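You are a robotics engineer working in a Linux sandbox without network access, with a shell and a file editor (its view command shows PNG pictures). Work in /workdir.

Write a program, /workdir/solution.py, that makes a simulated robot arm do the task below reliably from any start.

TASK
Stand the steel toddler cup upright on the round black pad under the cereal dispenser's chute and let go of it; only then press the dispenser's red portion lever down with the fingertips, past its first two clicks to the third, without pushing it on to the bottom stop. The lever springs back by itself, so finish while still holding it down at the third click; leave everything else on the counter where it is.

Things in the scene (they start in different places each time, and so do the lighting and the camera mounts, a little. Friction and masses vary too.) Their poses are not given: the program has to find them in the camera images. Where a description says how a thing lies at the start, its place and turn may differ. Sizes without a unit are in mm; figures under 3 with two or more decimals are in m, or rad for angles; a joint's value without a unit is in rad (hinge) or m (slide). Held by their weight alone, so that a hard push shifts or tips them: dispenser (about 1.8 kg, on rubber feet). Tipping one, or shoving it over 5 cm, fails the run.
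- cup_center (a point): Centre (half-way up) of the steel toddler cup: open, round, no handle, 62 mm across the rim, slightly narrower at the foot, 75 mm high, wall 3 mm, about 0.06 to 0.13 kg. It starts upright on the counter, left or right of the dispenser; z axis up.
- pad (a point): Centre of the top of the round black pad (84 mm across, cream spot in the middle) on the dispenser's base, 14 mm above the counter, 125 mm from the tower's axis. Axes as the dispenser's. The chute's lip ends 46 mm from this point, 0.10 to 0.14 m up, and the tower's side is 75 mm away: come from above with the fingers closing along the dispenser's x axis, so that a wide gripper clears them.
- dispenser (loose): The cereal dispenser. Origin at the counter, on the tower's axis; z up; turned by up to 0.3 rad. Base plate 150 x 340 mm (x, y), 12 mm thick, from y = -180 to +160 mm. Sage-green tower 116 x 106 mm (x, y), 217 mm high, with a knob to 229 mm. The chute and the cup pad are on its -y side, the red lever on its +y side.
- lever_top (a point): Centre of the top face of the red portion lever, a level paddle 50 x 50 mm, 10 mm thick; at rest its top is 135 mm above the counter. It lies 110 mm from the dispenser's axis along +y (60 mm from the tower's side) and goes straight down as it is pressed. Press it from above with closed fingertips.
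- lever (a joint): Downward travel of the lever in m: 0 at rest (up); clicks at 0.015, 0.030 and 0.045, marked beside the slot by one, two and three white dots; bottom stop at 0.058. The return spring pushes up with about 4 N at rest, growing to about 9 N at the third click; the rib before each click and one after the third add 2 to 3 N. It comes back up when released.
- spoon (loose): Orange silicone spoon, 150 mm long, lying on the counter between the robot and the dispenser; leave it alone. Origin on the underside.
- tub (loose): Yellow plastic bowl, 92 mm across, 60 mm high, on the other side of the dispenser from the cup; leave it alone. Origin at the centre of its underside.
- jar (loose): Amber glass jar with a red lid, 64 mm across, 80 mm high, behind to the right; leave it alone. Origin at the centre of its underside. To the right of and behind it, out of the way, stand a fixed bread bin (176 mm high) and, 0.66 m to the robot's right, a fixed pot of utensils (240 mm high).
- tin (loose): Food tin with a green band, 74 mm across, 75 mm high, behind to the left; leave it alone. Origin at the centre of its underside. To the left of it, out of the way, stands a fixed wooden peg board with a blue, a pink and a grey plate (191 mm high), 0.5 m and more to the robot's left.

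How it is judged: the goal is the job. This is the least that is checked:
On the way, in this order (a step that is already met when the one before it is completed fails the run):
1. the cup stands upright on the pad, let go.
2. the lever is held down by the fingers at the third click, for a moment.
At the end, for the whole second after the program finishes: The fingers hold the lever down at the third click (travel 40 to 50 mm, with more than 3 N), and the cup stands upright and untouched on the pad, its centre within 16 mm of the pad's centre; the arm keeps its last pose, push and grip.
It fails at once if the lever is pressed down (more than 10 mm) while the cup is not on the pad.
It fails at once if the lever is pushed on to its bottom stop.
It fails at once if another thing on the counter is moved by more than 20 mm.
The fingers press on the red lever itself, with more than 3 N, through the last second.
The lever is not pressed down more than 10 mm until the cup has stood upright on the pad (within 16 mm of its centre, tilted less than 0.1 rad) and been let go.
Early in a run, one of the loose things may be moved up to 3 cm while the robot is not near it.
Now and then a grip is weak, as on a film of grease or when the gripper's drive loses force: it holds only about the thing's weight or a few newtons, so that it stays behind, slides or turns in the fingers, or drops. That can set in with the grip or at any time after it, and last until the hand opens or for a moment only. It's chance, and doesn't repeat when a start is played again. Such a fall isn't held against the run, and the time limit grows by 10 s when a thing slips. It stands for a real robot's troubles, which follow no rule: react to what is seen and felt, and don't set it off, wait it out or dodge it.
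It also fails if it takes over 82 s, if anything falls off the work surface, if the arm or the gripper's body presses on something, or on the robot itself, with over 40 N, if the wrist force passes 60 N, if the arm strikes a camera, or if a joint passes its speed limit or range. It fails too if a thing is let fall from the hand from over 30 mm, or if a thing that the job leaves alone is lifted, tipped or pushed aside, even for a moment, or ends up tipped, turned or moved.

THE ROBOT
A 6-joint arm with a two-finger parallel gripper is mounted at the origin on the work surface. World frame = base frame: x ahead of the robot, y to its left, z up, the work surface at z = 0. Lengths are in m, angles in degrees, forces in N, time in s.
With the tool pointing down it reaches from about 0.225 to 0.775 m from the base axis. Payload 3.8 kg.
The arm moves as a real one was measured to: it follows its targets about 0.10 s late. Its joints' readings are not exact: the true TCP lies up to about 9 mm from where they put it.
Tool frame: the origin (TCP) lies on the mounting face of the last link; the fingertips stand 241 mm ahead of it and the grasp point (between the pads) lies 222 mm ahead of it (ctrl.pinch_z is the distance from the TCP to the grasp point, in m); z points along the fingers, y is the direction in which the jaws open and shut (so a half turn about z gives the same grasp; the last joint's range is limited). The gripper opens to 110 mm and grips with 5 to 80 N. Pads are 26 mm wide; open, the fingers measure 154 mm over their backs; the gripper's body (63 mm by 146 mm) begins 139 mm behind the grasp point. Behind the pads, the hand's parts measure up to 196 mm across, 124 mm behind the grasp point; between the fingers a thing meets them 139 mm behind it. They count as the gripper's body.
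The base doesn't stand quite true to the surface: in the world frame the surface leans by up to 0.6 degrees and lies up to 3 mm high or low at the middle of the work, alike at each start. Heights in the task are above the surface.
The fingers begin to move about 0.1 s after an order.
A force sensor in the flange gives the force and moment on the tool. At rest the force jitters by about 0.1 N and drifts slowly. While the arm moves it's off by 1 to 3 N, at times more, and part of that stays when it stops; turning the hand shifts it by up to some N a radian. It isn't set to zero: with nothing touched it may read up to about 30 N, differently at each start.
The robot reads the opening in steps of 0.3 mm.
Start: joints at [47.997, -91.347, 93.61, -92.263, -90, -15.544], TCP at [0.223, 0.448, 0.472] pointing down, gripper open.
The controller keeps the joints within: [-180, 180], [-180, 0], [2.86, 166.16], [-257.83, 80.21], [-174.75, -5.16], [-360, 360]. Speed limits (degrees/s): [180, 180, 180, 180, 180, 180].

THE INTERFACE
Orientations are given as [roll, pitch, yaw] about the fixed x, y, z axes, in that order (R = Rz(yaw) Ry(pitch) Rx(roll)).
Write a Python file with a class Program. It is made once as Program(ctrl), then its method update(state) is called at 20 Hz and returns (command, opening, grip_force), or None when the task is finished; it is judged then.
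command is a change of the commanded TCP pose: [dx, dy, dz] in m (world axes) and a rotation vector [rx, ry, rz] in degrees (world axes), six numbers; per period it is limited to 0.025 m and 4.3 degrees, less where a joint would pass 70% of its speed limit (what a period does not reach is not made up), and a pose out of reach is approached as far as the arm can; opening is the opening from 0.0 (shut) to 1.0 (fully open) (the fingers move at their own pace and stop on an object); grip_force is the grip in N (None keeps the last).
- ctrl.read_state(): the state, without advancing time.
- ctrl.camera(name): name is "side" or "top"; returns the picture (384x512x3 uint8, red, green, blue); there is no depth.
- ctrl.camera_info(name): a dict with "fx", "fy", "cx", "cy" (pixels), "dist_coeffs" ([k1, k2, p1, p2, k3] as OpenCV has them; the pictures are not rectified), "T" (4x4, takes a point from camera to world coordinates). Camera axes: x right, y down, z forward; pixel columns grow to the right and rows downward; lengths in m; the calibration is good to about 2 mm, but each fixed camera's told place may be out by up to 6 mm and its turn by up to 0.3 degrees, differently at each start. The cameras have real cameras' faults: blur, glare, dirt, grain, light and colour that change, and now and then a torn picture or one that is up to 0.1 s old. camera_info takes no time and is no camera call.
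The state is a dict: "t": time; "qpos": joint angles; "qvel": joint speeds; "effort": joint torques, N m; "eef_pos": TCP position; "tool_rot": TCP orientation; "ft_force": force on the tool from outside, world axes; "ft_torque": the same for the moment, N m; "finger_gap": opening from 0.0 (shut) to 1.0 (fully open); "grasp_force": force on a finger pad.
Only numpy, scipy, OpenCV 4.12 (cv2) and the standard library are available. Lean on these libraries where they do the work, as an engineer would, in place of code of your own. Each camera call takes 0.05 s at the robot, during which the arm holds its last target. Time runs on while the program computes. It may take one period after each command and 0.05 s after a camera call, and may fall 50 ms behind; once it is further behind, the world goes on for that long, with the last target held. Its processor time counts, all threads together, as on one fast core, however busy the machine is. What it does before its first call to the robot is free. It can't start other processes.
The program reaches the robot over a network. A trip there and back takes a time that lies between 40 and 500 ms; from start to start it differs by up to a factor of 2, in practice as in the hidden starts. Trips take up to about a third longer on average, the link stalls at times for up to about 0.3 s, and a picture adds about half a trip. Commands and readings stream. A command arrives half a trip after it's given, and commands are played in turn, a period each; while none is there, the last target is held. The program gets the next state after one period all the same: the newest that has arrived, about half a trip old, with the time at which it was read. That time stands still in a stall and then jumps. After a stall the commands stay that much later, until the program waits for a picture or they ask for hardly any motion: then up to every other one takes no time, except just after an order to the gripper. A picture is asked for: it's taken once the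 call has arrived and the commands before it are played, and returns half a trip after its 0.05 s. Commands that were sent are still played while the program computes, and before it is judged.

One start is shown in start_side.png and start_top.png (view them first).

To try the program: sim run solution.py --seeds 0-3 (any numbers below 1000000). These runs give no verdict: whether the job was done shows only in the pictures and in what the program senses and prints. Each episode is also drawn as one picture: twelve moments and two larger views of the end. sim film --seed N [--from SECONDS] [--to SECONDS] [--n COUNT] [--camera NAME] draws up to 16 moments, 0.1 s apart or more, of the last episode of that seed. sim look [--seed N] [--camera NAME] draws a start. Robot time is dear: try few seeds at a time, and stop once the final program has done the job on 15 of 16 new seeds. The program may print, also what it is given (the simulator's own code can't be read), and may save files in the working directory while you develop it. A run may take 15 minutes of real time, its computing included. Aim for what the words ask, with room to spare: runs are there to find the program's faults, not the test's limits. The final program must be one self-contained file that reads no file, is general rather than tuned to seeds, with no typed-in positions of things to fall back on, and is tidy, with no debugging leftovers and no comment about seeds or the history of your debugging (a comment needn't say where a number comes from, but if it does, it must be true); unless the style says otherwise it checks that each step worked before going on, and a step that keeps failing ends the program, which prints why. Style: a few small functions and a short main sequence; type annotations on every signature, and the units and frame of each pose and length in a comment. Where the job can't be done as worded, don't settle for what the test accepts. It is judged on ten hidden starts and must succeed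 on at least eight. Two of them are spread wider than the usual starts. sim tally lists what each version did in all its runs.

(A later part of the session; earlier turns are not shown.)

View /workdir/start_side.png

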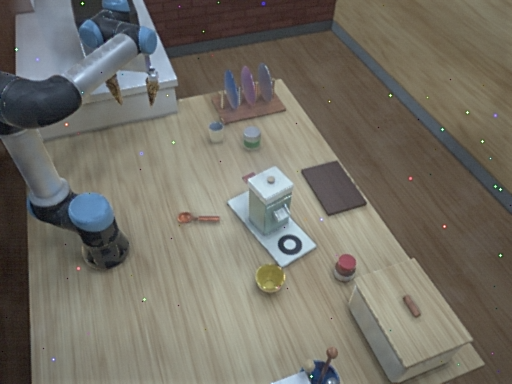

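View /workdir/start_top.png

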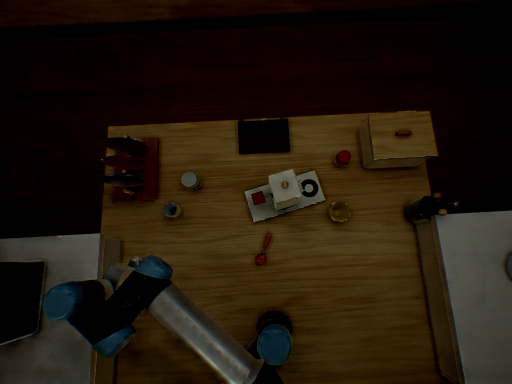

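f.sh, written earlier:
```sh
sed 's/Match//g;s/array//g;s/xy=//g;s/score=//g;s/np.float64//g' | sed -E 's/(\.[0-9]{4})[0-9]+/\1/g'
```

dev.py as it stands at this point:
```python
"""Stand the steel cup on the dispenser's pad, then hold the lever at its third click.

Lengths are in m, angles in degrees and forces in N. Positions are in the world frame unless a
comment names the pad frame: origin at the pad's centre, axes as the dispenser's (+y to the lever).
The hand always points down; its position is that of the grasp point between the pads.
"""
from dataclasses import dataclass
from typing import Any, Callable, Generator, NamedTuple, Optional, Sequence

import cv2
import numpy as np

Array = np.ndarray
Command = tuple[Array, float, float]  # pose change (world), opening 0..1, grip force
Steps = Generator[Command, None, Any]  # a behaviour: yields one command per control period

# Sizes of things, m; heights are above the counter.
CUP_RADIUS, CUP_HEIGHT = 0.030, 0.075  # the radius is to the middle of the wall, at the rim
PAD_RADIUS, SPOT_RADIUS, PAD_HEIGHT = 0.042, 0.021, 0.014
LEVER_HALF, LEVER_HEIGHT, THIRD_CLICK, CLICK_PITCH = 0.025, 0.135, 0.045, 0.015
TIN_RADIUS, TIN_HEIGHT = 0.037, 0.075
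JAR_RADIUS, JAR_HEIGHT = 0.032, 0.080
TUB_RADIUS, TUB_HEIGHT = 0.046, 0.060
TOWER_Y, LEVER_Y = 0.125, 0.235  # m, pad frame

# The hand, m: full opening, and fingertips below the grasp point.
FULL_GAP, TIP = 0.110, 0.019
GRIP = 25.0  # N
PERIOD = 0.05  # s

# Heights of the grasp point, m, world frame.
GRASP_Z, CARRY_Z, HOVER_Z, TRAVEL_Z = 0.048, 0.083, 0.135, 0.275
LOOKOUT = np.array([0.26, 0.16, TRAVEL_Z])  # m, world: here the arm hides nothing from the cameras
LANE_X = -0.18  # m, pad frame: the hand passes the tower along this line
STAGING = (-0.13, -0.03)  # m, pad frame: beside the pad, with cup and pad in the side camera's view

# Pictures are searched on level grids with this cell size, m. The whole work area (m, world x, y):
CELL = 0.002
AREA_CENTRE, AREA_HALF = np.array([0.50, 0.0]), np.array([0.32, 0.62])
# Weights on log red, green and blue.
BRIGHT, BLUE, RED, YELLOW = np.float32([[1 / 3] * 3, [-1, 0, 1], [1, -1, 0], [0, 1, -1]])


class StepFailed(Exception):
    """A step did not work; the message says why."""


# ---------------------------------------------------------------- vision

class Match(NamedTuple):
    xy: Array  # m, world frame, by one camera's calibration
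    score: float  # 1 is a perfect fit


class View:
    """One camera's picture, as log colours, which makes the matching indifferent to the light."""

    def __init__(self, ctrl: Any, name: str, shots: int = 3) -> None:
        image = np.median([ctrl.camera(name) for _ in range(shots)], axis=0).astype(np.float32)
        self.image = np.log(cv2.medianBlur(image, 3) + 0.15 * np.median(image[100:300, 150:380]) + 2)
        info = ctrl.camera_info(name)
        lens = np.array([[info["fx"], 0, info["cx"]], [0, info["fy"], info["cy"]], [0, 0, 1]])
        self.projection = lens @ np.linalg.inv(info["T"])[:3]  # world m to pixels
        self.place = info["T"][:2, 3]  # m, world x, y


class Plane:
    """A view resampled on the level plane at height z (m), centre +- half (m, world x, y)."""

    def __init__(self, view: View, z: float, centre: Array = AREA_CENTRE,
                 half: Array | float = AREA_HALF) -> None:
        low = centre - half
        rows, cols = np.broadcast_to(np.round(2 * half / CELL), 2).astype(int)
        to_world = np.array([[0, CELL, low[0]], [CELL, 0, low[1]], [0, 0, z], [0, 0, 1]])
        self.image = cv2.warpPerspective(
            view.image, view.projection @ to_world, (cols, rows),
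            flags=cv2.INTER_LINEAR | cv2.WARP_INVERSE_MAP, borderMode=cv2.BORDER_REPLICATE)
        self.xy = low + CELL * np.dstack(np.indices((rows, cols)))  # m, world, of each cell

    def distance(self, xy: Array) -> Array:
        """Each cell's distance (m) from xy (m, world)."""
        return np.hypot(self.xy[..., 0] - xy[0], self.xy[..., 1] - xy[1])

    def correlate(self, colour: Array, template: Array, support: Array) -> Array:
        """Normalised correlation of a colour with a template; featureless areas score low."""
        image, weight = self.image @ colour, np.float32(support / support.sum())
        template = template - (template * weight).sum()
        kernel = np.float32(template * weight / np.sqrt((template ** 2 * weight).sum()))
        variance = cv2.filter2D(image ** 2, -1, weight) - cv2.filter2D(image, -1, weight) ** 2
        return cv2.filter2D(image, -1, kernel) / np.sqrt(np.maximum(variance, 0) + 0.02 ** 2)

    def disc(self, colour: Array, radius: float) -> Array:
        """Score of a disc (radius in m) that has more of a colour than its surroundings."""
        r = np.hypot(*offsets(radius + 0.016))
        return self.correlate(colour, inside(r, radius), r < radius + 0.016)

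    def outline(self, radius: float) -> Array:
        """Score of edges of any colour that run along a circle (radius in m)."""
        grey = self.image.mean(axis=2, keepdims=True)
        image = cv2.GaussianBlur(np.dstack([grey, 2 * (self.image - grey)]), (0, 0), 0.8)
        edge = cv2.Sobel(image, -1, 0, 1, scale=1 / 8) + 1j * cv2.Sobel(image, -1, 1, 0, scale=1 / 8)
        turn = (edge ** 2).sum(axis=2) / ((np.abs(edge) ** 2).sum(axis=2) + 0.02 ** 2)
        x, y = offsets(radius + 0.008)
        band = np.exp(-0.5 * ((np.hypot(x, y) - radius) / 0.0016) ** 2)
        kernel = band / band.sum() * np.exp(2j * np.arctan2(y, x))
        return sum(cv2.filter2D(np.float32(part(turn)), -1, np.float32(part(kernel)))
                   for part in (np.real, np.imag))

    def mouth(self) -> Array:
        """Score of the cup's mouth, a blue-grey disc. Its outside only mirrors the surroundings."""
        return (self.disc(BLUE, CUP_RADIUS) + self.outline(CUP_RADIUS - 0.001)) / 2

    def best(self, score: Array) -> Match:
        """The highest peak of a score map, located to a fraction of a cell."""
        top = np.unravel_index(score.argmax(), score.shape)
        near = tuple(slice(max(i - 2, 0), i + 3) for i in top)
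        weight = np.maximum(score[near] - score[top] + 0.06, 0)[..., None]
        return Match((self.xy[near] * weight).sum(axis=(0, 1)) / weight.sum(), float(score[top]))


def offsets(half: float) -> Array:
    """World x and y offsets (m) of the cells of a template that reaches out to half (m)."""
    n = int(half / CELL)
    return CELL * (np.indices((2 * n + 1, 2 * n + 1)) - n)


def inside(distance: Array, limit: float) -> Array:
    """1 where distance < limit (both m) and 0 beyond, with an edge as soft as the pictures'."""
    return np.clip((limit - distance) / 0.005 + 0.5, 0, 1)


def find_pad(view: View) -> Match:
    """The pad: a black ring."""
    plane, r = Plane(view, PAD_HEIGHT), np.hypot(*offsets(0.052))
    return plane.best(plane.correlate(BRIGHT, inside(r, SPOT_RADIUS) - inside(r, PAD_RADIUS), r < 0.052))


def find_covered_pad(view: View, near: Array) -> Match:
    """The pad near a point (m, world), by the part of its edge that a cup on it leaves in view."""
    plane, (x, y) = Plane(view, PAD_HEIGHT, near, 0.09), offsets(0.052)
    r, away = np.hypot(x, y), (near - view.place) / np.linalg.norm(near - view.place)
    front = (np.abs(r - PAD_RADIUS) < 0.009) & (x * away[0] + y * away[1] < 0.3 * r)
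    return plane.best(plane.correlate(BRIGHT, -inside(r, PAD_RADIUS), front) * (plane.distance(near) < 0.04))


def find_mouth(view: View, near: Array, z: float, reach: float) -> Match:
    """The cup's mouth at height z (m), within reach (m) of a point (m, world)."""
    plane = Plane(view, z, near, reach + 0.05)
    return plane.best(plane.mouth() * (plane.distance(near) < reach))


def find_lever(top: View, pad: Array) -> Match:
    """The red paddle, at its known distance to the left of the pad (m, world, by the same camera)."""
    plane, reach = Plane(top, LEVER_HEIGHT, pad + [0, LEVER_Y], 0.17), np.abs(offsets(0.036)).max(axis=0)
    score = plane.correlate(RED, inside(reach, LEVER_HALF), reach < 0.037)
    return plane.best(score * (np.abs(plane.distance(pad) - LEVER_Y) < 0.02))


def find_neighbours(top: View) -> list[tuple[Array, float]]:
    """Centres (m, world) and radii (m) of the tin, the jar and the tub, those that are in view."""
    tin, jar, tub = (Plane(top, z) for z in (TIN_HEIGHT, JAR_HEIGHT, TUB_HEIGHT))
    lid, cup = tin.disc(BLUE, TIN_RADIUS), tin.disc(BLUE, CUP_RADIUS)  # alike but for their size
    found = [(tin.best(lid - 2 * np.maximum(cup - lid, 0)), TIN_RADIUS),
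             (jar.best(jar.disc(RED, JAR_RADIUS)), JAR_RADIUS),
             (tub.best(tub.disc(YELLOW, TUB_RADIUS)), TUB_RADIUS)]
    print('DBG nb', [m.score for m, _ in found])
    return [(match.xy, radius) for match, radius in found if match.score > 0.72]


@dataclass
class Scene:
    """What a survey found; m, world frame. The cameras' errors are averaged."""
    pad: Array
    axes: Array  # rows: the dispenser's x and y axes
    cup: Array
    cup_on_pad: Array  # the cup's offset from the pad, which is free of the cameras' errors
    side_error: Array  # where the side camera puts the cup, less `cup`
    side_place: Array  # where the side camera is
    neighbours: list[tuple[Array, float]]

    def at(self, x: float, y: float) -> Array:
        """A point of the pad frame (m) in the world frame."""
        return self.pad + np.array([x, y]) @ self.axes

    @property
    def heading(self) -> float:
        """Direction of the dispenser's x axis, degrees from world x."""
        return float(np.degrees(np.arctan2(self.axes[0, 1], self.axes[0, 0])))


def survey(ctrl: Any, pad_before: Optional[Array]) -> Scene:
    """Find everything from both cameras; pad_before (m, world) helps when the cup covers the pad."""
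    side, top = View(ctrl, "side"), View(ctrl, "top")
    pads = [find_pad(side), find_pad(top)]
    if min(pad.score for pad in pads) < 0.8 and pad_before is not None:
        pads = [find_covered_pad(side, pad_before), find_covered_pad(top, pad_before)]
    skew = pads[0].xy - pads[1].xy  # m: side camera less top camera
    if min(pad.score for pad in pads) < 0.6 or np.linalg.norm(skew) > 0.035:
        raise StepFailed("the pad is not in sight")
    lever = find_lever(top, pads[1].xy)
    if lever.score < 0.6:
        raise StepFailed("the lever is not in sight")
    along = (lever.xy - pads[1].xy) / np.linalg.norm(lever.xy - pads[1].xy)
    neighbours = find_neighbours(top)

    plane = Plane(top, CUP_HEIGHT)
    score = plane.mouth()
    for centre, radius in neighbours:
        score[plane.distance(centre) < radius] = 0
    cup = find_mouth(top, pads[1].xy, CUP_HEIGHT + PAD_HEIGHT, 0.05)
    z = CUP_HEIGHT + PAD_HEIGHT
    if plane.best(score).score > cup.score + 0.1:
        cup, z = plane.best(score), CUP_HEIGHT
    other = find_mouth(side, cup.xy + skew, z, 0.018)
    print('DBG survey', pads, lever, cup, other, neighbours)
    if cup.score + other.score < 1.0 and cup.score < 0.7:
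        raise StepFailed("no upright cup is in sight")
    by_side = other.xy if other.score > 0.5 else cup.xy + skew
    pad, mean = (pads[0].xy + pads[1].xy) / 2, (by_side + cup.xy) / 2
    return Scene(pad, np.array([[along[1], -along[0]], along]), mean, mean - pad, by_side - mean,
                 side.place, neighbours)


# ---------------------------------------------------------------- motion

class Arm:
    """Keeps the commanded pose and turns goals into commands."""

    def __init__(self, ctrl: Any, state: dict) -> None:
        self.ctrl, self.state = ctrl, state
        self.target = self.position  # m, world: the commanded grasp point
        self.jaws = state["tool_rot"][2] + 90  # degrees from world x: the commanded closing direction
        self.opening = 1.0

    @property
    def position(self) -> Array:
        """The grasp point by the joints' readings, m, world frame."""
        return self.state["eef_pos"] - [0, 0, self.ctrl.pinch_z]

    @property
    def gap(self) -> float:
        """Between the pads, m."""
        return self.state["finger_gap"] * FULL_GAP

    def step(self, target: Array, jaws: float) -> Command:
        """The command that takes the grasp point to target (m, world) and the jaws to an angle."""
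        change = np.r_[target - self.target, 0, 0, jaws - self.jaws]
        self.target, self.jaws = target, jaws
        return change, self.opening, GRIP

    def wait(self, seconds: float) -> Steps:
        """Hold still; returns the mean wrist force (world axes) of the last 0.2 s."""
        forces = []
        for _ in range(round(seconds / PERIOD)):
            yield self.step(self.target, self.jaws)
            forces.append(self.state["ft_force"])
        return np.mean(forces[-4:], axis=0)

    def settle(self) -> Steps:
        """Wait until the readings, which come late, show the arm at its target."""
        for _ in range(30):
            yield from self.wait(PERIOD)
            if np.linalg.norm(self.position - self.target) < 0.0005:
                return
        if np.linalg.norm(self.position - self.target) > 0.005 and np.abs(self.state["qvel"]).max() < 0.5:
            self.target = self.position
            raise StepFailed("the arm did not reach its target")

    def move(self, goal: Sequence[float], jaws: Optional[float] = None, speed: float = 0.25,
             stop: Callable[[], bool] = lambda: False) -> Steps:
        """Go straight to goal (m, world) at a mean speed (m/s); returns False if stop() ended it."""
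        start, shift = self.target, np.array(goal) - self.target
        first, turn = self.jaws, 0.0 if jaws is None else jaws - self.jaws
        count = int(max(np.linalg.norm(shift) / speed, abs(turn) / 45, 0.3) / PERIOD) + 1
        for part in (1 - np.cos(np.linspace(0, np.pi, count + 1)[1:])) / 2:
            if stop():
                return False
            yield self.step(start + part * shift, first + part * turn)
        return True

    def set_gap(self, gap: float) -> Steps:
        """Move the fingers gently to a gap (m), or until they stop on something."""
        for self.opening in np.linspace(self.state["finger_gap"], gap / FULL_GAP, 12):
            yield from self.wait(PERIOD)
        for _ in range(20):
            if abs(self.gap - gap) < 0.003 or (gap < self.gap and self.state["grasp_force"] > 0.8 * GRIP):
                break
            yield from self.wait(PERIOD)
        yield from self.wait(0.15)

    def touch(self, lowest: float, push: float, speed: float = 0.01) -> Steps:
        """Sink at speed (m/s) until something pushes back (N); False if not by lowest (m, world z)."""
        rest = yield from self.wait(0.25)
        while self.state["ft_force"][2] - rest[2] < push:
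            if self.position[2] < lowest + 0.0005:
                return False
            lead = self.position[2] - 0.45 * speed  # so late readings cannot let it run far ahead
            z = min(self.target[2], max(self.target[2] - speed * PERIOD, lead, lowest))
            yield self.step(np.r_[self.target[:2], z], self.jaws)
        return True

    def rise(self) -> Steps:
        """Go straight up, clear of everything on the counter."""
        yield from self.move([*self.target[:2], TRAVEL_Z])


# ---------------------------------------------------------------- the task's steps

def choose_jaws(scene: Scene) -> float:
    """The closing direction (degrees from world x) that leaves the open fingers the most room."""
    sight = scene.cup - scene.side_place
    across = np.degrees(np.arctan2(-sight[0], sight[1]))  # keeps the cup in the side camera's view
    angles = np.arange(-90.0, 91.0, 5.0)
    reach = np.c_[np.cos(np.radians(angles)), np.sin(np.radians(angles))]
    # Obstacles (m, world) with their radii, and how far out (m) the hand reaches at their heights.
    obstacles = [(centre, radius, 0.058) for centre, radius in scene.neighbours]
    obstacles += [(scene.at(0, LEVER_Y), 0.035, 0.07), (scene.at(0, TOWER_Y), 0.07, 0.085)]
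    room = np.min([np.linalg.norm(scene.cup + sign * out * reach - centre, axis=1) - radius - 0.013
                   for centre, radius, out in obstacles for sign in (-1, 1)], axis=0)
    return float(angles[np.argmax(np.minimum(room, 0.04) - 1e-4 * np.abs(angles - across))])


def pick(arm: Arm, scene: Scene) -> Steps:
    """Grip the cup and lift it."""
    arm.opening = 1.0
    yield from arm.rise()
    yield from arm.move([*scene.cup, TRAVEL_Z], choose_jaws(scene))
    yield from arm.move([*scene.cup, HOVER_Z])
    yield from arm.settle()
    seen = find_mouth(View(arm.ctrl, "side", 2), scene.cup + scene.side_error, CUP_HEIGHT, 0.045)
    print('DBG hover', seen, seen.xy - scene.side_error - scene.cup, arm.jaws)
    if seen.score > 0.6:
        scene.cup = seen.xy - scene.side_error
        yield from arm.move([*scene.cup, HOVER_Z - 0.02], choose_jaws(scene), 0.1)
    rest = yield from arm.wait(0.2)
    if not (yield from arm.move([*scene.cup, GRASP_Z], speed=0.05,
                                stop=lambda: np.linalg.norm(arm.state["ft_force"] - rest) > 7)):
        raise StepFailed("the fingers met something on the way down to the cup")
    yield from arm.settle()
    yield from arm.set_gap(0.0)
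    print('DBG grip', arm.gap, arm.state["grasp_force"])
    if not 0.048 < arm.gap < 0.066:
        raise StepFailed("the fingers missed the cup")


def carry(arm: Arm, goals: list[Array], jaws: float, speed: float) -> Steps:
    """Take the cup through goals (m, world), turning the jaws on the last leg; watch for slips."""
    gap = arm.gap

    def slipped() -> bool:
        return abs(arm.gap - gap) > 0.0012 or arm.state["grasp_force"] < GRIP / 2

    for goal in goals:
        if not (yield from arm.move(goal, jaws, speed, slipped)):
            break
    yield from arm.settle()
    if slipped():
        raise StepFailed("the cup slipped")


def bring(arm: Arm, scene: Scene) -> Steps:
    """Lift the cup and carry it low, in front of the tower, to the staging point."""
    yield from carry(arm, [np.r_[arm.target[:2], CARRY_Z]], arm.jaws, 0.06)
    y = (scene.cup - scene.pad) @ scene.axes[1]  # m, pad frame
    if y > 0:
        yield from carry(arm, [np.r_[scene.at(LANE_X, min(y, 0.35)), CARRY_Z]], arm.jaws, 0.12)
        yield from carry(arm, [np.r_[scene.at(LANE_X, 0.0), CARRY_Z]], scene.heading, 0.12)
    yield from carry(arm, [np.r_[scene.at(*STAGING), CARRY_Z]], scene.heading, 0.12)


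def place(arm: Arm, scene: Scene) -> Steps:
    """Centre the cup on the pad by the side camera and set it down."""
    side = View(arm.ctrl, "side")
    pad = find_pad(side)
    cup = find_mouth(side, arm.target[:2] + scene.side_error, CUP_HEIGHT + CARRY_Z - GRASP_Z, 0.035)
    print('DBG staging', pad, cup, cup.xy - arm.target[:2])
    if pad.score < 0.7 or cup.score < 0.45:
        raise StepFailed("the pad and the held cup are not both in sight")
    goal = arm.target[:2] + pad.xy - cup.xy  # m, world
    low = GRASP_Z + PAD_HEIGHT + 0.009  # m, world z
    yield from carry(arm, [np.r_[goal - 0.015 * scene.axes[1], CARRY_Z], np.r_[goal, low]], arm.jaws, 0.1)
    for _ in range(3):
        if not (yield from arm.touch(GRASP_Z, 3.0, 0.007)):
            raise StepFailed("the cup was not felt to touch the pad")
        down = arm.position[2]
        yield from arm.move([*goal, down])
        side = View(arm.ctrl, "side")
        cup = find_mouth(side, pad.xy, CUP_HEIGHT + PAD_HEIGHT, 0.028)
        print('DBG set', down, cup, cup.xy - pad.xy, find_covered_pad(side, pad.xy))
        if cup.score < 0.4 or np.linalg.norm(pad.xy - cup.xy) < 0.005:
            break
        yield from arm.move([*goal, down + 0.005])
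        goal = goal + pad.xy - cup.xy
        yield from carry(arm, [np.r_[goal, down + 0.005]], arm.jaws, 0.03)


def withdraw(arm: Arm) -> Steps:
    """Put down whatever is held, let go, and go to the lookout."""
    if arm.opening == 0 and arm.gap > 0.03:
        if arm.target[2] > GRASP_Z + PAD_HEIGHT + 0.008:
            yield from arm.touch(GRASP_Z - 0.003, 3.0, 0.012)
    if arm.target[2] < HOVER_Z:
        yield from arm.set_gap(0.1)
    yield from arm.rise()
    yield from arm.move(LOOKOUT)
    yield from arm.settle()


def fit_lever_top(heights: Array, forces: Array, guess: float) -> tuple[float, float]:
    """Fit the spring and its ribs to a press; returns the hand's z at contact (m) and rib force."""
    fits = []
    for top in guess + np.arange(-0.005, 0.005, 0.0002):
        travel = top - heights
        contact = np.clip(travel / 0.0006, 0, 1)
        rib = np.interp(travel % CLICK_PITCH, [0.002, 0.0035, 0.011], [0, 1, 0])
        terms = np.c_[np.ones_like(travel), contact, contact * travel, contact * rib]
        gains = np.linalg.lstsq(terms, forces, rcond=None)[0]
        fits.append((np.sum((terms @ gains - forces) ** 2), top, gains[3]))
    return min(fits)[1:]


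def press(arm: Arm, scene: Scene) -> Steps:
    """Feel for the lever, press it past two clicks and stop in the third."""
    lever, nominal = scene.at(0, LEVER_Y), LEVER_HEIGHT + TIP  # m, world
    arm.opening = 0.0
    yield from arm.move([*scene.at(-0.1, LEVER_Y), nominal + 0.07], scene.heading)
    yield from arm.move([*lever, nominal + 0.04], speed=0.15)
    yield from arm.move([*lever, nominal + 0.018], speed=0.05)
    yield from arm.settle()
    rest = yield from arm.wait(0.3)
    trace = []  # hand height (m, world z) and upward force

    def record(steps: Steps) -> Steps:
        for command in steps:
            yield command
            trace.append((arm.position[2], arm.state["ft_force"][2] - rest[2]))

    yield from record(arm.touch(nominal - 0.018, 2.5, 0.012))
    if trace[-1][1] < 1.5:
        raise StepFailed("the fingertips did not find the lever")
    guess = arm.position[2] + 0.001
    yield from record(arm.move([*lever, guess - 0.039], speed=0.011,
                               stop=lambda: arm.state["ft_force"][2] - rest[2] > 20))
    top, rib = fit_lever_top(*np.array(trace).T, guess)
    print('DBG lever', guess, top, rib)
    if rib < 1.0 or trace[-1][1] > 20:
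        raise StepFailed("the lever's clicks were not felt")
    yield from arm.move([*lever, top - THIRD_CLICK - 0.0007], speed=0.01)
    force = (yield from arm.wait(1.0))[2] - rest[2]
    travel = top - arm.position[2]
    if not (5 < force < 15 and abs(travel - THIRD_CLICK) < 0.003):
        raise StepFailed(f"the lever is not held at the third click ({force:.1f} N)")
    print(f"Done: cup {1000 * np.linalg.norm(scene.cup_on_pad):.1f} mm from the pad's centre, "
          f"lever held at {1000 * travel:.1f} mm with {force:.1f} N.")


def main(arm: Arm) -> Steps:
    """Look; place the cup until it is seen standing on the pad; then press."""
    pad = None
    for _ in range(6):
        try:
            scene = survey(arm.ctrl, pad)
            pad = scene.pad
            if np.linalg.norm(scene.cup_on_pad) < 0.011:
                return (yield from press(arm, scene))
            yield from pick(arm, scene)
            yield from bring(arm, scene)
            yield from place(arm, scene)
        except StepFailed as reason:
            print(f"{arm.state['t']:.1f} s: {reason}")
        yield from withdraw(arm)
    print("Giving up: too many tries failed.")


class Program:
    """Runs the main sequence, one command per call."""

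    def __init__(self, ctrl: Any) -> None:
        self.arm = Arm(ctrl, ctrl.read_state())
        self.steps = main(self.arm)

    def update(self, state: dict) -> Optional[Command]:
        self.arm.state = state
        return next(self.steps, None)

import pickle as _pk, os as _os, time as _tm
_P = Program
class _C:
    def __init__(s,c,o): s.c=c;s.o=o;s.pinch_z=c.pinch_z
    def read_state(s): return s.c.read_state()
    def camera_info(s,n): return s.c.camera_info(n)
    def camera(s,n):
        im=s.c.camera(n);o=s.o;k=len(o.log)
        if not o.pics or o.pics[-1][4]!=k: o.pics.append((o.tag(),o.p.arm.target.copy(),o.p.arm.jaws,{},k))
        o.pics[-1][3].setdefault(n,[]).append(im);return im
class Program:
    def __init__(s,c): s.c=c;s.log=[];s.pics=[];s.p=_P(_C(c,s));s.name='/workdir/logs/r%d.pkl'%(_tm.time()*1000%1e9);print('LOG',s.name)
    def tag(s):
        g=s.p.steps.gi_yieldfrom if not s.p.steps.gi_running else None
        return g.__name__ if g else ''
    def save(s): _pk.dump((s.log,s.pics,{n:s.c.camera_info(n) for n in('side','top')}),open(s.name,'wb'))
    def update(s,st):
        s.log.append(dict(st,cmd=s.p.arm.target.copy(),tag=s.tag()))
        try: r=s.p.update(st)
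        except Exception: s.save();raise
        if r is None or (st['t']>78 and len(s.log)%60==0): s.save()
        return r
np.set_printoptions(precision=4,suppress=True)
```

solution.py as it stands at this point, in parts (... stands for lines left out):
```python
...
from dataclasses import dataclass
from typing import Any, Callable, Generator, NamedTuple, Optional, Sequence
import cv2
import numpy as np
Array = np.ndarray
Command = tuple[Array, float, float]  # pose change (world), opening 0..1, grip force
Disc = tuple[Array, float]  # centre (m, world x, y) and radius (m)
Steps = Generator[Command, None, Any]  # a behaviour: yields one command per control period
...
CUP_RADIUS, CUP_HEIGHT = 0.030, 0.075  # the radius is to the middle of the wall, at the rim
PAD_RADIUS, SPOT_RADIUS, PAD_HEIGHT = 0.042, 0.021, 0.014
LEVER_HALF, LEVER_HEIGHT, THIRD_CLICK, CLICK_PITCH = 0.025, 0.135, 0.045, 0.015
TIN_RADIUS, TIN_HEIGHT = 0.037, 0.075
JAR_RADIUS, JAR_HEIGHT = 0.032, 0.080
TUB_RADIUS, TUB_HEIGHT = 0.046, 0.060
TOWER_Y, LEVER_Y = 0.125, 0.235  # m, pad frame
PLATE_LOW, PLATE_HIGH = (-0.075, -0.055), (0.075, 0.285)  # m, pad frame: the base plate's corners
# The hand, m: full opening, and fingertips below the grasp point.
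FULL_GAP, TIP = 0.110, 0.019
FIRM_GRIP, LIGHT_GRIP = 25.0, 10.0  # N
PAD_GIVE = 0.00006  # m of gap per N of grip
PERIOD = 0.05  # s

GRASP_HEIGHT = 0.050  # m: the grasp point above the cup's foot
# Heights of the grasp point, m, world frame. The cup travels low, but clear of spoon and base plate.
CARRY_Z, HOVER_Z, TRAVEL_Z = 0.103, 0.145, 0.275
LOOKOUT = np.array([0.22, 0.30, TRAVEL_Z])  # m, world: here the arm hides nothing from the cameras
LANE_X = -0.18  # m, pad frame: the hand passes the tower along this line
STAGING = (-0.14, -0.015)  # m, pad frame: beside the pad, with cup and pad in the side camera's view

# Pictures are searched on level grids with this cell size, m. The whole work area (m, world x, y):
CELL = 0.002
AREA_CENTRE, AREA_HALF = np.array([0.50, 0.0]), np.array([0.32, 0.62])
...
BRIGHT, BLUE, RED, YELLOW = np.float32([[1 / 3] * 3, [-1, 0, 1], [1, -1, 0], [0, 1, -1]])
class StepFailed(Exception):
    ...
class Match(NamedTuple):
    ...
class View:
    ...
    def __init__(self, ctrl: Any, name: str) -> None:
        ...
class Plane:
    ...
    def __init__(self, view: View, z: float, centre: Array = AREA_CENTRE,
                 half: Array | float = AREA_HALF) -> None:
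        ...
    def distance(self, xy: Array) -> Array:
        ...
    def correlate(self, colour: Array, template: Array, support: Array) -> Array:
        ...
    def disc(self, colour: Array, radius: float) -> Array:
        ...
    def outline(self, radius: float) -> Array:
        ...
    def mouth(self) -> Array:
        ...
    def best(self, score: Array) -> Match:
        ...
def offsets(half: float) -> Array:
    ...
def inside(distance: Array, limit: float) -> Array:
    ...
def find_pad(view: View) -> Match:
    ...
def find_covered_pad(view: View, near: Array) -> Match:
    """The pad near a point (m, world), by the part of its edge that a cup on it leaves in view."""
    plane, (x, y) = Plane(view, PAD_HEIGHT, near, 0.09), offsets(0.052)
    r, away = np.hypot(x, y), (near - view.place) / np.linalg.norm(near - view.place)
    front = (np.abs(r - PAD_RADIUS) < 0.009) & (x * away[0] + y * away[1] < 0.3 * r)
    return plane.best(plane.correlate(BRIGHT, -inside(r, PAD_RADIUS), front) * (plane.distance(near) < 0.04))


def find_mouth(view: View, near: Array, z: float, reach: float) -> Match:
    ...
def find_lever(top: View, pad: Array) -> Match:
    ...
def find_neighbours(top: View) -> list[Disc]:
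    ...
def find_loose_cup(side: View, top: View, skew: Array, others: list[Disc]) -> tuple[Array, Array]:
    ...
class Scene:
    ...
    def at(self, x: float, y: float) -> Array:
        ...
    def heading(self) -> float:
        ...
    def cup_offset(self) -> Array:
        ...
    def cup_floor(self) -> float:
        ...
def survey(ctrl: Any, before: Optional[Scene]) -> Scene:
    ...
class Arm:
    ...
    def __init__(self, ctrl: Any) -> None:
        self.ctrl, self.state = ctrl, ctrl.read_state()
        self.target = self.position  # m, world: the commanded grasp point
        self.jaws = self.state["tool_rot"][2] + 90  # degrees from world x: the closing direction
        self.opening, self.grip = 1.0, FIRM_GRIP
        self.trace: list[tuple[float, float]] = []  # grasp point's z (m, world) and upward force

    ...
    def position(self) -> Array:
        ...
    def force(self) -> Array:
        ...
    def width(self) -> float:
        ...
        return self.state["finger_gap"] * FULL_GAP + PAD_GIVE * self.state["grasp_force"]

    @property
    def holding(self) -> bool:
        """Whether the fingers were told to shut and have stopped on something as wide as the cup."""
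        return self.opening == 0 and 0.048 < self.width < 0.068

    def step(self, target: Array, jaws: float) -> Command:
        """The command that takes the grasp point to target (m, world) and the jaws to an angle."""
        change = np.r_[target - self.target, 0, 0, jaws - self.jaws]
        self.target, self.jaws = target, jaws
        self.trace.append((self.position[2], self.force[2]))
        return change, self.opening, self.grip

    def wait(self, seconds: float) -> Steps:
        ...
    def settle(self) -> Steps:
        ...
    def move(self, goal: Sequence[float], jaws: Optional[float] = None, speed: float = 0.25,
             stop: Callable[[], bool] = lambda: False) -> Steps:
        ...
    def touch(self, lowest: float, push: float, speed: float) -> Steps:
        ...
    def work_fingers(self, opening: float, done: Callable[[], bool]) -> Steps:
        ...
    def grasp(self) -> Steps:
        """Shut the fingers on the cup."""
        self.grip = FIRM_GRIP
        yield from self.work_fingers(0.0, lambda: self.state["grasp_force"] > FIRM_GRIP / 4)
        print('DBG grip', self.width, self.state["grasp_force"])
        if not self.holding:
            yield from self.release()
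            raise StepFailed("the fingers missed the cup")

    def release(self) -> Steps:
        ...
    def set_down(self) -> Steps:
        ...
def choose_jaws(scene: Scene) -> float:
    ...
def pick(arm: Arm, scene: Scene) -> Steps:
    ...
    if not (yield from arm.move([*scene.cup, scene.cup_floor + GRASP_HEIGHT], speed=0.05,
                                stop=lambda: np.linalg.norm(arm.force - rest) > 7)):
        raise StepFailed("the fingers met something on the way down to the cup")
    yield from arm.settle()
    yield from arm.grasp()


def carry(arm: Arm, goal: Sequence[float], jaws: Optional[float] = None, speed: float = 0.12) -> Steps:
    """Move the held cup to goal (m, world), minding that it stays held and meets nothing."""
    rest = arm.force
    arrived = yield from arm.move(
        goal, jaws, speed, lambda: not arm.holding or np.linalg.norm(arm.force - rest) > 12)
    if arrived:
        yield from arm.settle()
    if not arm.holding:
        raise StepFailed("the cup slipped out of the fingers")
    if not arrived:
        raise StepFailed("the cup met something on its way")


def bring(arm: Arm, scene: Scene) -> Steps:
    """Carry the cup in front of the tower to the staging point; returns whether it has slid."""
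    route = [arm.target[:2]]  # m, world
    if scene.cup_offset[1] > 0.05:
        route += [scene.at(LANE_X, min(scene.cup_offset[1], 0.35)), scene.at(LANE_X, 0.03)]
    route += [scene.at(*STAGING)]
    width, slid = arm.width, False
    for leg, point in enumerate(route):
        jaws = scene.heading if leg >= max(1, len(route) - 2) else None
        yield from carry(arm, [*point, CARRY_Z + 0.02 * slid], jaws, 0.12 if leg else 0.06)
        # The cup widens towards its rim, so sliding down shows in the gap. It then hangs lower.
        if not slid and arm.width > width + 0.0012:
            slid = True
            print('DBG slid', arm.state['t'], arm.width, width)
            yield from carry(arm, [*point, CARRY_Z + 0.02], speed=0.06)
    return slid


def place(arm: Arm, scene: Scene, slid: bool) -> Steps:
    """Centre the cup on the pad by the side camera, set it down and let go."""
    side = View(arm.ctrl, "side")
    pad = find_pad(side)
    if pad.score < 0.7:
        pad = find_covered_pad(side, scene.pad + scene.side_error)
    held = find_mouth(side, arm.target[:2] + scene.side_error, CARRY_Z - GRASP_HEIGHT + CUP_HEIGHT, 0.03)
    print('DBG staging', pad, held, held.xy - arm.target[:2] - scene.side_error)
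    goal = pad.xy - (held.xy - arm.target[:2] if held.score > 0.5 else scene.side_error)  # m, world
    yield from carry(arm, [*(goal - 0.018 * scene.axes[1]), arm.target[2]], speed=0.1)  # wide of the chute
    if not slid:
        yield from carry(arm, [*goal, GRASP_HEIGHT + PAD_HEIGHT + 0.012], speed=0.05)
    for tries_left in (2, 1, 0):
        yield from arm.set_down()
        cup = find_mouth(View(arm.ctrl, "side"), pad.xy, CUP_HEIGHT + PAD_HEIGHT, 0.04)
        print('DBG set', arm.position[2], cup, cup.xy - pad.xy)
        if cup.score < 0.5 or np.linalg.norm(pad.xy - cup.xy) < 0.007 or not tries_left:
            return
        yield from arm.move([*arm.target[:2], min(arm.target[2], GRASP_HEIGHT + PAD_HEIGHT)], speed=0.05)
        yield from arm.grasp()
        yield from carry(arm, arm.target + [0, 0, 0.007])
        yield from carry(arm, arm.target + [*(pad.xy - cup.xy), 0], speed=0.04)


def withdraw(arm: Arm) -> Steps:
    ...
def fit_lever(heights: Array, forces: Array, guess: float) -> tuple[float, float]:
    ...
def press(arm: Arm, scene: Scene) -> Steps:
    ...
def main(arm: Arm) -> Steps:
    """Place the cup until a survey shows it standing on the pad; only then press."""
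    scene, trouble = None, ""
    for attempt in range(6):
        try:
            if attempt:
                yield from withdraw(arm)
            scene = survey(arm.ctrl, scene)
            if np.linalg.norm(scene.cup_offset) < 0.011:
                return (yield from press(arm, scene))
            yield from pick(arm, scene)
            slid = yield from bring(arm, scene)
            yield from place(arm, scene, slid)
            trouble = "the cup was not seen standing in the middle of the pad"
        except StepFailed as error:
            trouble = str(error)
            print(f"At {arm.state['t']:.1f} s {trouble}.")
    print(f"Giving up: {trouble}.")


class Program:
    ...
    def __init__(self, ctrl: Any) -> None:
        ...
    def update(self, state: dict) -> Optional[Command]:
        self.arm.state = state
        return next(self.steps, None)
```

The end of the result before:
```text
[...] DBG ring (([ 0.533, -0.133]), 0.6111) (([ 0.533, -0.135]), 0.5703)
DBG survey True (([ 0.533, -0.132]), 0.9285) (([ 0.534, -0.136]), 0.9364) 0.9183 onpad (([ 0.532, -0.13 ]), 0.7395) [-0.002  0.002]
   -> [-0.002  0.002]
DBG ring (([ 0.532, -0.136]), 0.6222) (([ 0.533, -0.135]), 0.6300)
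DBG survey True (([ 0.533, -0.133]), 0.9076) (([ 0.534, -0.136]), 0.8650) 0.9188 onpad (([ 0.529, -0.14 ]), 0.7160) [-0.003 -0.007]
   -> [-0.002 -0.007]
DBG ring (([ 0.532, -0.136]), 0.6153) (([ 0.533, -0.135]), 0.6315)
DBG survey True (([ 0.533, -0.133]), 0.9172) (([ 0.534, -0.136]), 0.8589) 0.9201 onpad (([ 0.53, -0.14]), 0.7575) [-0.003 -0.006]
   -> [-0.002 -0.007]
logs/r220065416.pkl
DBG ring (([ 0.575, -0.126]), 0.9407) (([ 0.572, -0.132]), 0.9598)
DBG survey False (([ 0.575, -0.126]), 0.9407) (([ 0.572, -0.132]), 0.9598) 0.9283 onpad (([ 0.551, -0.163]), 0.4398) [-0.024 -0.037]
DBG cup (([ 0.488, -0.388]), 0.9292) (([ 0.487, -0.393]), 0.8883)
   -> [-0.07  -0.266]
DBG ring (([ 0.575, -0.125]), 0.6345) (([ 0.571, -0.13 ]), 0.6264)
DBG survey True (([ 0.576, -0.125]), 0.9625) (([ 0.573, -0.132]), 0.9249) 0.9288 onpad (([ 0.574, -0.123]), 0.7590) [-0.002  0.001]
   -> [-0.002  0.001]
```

```bash
cd /workdir; python3 - <<'E'
s=open('solution.py').read()
a=s.index('def carry(');b=s.index('def place(')
s=s[:a]+'''def carry(arm: Arm, goal: Sequence[float], jaws: Optional[float] = None, speed: float = 0.12) -> Steps:
    """Move the held cup to goal (m, world), minding that it stays held and meets nothing."""
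    rest, slid = arm.force, arm.slid

    def blocked() -> bool:
        return np.linalg.norm(arm.force - rest) > 12

    def upset() -> bool:
        return not arm.holding or blocked() or arm.slid != slid

    arrived = yield from arm.move(goal, jaws, speed, upset)
    if not arrived and blocked():
        raise StepFailed("the cup met something on its way")
    yield from arm.settle()
    if not arm.holding:
        raise StepFailed("the cup slipped out of the fingers")
    if arm.slid != slid:
        print(f"At {arm.state['t']:.1f} s the cup slid down in the fingers; carrying it higher.")
        yield from carry(arm, arm.target + [0, 0, SAG], speed=0.06)
        yield from carry(arm, np.add(goal, [0, 0, SAG]), jaws, speed)


def bring(arm: Arm, scene: Scene) -> Steps:
    """Lift the cup and carry it, in front of the tower, to the staging point."""
    yield from carry(arm, [*arm.target[:2], CARRY_Z], speed=0.06)
    if scene.cup_offset[1] > 0.05:
        yield from carry(arm, [*scene.at(LANE_X, min(scene.cup_offset[1], 0.35)), arm.target[2]])
        yield from carry(arm, [*scene.at(LANE_X, 0.03), arm.target[2]], scene.heading)
    yield from carry(arm, [*scene.at(*STAGING), arm.target[2]], scene.heading)


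'''+s[b:]
s=s.replace("def place(arm: Arm, scene: Scene, slid: bool)","def place(arm: Arm, scene: Scene)").replace("    if not slid:\n        yield from carry(arm, [*goal,","    if not arm.slid:\n        yield from carry(arm, [*goal,")
s=s.replace("""            slid = yield from bring(arm, scene)
            yield from place(arm, scene, slid)""","""            yield from bring(arm, scene)
            yield from place(arm, scene)""")
s=s.replace("""        self.trace: list""","""        self.grasped_width, self.slid = 0.0, False  # m; whether the cup has slid since the grasp
        self.trace: list""")
s=s.replace("""        self.trace.append((self.position[2], self.force[2]))
""","").replace("""    def step(self, target""","""    def sense(self, state: dict) -> None:
        \"\"\"Take in a new state. The cup widens upwards, so its sliding down widens the gap.\"\"\"
        self.state = state
        self.slid |= self.holding and self.width > self.grasped_width + 0.0012
        self.trace.append((self.position[2], self.force[2]))

    def step(self, target""").replace("self.arm.state = state","self.arm.sense(state)")
s=s.replace("""            raise StepFailed("the fingers missed the cup")
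""","""            raise StepFailed("the fingers missed the cup")
        self.grasped_width, self.slid = self.width, False
""")
s=s.replace("""# Heights of the grasp point""","""SAG = 0.020  # m: allowance for a cup that has slid down in the fingers
# Heights of the grasp point""")
s=s.replace("Plane(view, PAD_HEIGHT, near, 0.09)","Plane(view, PAD_HEIGHT, near, 0.11)").replace("(plane.distance(near) < 0.04))","(plane.distance(near) < 0.055))")
s=s.replace("""    if not arm.slid:
        yield from carry(arm, [*goal, GRASP_HEIGHT + PAD_HEIGHT + 0.012], speed=0.05)
""","""    low = arm.target[2] - SAG if arm.slid else GRASP_HEIGHT + PAD_HEIGHT + 0.012  # m, world z
    yield from carry(arm, [*goal, low], speed=0.05)
""")
open('solution.py','w').write(s)
E
mkdir -p old; mv logs/* old/; cat solution.py wrap.txt > dev.py; sim run dev.py --seeds 5,7-11 | sh f.sh | grep -v -e 'DBG ring' -e 'survey False' -e printed
```

```text
seed 5: ran (36.88 s, 0.56 s of it while the program computed)
  peaks (forces smoothed over 0.04 s; joint_speed as a share of its limit): {'wrist_N': 10.79, 'joint_speed': 0.39}
    LOG /workdir/logs/r220409803319.pkl
    DBG cup (([ 0.4363, -0.4657]), 0.8949) (([ 0.4361, -0.4662]), 0.9017)
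    DBG hover (([ 0.4549, -0.4791]), 0.9131) [ 0.0187 -0.0134] -30.0
    DBG grip 0.0595 24.9410
    DBG staging (([ 0.5323, -0.1334]), 0.8519) (([ 0.3872, -0.1308]), 0.7784) [-0.0049  0.0011]
    DBG set 0.0632 (([ 0.5301, -0.1298]), 0.7283) [-0.0022  0.0036]
    DBG survey True (([ 0.5338, -0.1321]), 0.9264) (([ 0.5346, -0.1355]), 0.9184) 0.9138 onpad (([ 0.531 , -0.1287]), 0.7215) [-0.0028  0.0034]
    DBG lever 0.1567 0.1573 3.5001
    Done: the cup stands 4.4 mm from the pad's centre, the lever is held at 44.9 mm with 8.6 N.
seed 7: ran (38.67 s, 0.54 s of it while the program computed)
  peaks (forces smoothed over 0.04 s; joint_speed as a share of its limit): {'wrist_N': 13.7, 'joint_speed': 0.33}
    LOG /workdir/logs/r220409807101.pkl
    DBG cup (([0.5075, 0.3216]), 0.8071) (([0.5133, 0.3196]), 0.9220)
    DBG hover (([0.5074, 0.321 ]), 0.8498) [-0.0001 -0.0006] -15.0
    DBG grip 0.0595 24.9569
    DBG staging (([ 0.5245, -0.0277]), 0.9291) (([ 0.3565, -0.0242]), 0.8327) [-0.0038  0.0054]
    DBG set 0.0612 (([ 0.5221, -0.0224]), 0.6488) [-0.0024  0.0054]
    DBG survey True (([ 0.5246, -0.0255]), 0.9536) (([ 0.5298, -0.0296]), 0.9335) 0.9250 onpad (([ 0.5233, -0.023 ]), 0.6203) [-0.0014  0.0024]
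    DBG lever 0.1564 0.1566 3.4923
    Done: the cup stands 2.8 mm from the pad's centre, the lever is held at 44.8 mm with 8.7 N.
seed 8: ran (38.13 s, 0.54 s of it while the program computed)
  peaks (forces smoothed over 0.04 s; joint_speed as a share of its limit): {'wrist_N': 19.18, 'joint_speed': 0.38}
    LOG /workdir/logs/r220409803487.pkl
    DBG cup (([ 0.4515, -0.4904]), 0.9374) (([ 0.4528, -0.4848]), 0.9016)
    DBG hover (([ 0.4683, -0.4854]), 0.9070) [0.0168 0.005 ] -35.0
    DBG grip 0.0592 25.0023
    DBG staging (([ 0.4989, -0.1162]), 0.9474) (([ 0.3639, -0.1569]), 0.8441) [-0.     -0.0017]
    DBG set 0.0564 (([ 0.4948, -0.116 ]), 0.7802) [-0.004   0.0002]
    DBG survey True (([ 0.4982, -0.1148]), 0.9497) (([ 0.4988, -0.1102]), 0.8180) 0.9340 onpad (([ 0.4943, -0.1163]), 0.7864) [-0.0039 -0.0015]
    DBG lever 0.1552 0.1554 3.4385
    Done: the cup stands 4.2 mm from the pad's centre, the lever is held at 45.0 mm with 8.8 N.
seed 9: ran (36.06 s, 0.53 s of it while the program computed)
  peaks (forces smoothed over 0.04 s; joint_speed as a share of its limit): {'wrist_N': 11.04, 'joint_speed': 0.35}
    LOG /workdir/logs/r220409804005.pkl
    DBG cup (([ 0.4674, -0.319 ]), 0.8940) (([ 0.4796, -0.3188]), 0.9155)
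    DBG hover (([ 0.4545, -0.2991]), 0.9128) [-0.0129  0.0199] -30.0
    DBG grip 0.0589 24.9216
    DBG staging (([ 0.5408, -0.03  ]), 0.9611) (([ 0.4032, -0.0688]), 0.7289) [-0.0033  0.0002]
    DBG set 0.0643 (([ 0.5362, -0.0303]), 0.7294) [-0.0046 -0.0003]
    DBG survey True (([ 0.5403, -0.0295]), 0.9598) (([ 0.5544, -0.0291]), 0.9193) 0.8889 onpad (([ 0.5362, -0.0298]), 0.6436) [-0.004  -0.0002]
    DBG lever 0.1559 0.1565 3.6118
    Done: the cup stands 4.0 mm from the pad's centre, the lever is held at 44.9 mm with 8.3 N.
seed 10: ran (37.56 s, 0.54 s of it while the program computed)
  peaks (forces smoothed over 0.04 s; joint_speed as a share of its limit): {'wrist_N': 10.84, 'joint_speed': 0.37}
    LOG /workdir/logs/r220438202197.pkl
    DBG cup (([0.4203, 0.5215]), 0.8897) (([0.4203, 0.5157]), 0.9255)
    DBG hover (([0.4199, 0.5218]), 0.8842) [-0.0005  0.0004] -10.0
    DBG grip 0.0582 24.9515
    DBG staging (([ 0.5279, -0.2173]), 0.9704) (([ 0.3975, -0.2068]), 0.8238) [-0.0027  0.0065]
    DBG set 0.0666 (([ 0.5278, -0.213 ]), 0.7052) [-0.0001  0.0043]
    DBG survey True (([ 0.5276, -0.2176]), 0.9653) (([ 0.524 , -0.2221]), 0.8165) 0.9200 onpad (([ 0.5267, -0.2144]), 0.6246) [-0.0009  0.0032]
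    DBG lever 0.1574 0.1576 3.7271
    Done: the cup stands 3.3 mm from the pad's centre, the lever is held at 44.9 mm with 9.2 N.
seed 11: ran (38.34 s, 0.54 s of it while the program computed)
  peaks (forces smoothed over 0.04 s; joint_speed as a share of its limit): {'wrist_N': 10.82, 'joint_speed': 0.37}
    LOG /workdir/logs/r220439144623.pkl
    DBG cup (([ 0.4541, -0.4004]), 0.8854) (([ 0.4493, -0.4029]), 0.8132)
    DBG hover (([ 0.4613, -0.4208]), 0.9105) [ 0.0072 -0.0204] -30.0
    DBG grip 0.0585 24.9855
    DBG staging (([ 0.5685, -0.1901]), 0.9653) (([ 0.4241, -0.1669]), 0.8766) [-0.0043  0.0008]
    DBG set 0.0644 (([ 0.5678, -0.1879]), 0.6607) [-0.0006  0.0022]
    DBG survey True (([ 0.5684, -0.1892]), 0.9669) (([ 0.5618, -0.193 ]), 0.8885) 0.8747 onpad (([ 0.5678, -0.1884]), 0.6671) [-0.0005  0.0008]
    DBG lever 0.1579 0.1585 3.4954
    Done: the cup stands 0.9 mm from the pad's centre, the lever is held at 44.8 mm with 8.3 N.
seed 5 drawn, picture: /workdir/pics/film_26_5.png
seed 7 drawn, picture: /workdir/pics/film_26_7.png
seed 8 drawn, picture: /workdir/pics/film_26_8.png
seed 9 drawn, picture: /workdir/pics/film_26_9.png
seed 10 drawn, picture: /workdir/pics/film_26_10.png
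seed 11 drawn, picture: /workdir/pics/film_26_11.png
6 run
```

View /workdir/pics/film_26_7.png

```bash
cd /workdir; sim tally; python3 plot.py logs/r220409803487.pkl 2>/dev/null; python3 - <<'E'
import pickle,glob,numpy as np
for f in sorted(glob.glob('logs/r*')):
    log=pickle.load(open(f,'rb'))[0]
    w=[round(l['finger_gap']*110+.06*l['grasp_force'],1) for l in log if l['tag'] in('bring','place') and l['grasp_force']>5]
    print(f,min(w),max(w),w[0],w[-3], min(l['grasp_force'] for l in log if l['tag']=='bring'))
E
```

View /workdir/m.png

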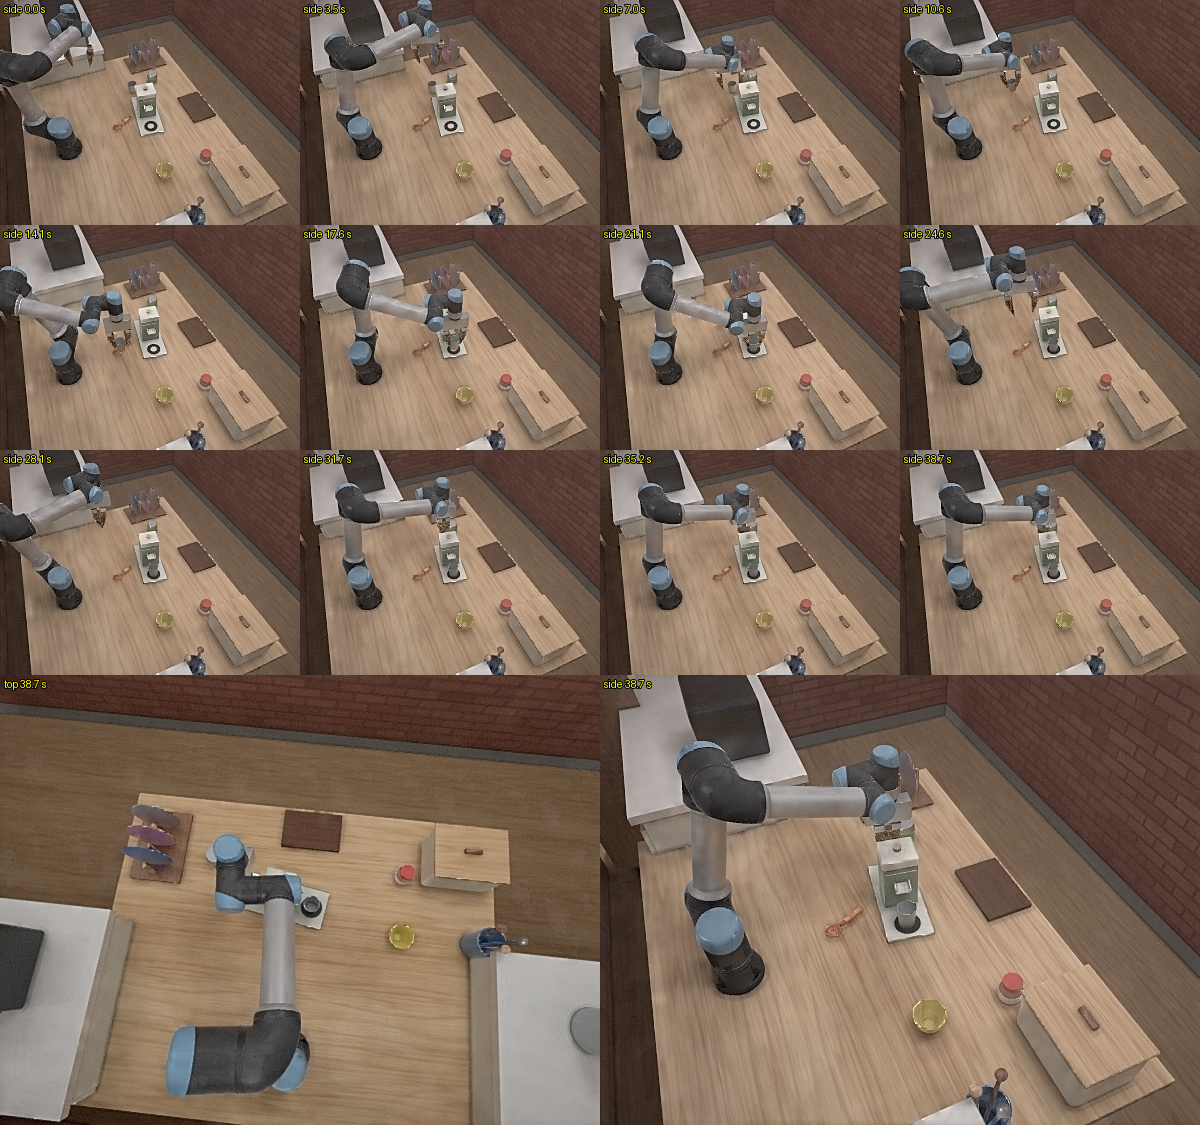

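```text
version 1, probe.py: 12 runs, on seeds 0-11; peak wrist force 0 N, highest fall 0 mm, largest shift of a thing to be left alone 0 mm
version 2, exp.py: 2 runs, on seeds 0,6; peak wrist force 14 N, highest fall 0 mm, largest shift of a thing to be left alone 0 mm
version 3, dev.py: 6 runs, on seeds 1-6; peak wrist force 41 N, highest fall 0 mm, largest shift of a thing to be left alone 0 mm
version 4, dev.py: 6 runs, on seeds 5,7-11; peak wrist force 19 N, highest fall 0 mm, largest shift of a thing to be left alone 0 mm
The program as it stands hasn't run.
logs/r220409803319.pkl 59.6 59.6 59.6 59.6 24.941007510698654
logs/r220409803487.pkl 56.7 59.2 59.2 56.7 25.002308873554284
logs/r220409804005.pkl 58.6 59.0 58.9 58.7 24.9216472294259
logs/r220409807101.pkl 56.7 59.6 59.6 56.7 24.956944458640464
logs/r220438202197.pkl 58.0 58.3 58.3 58.0 24.951545251205744
logs/r220439144623.pkl 58.0 58.6 58.6 58.0 24.98558451143368
```

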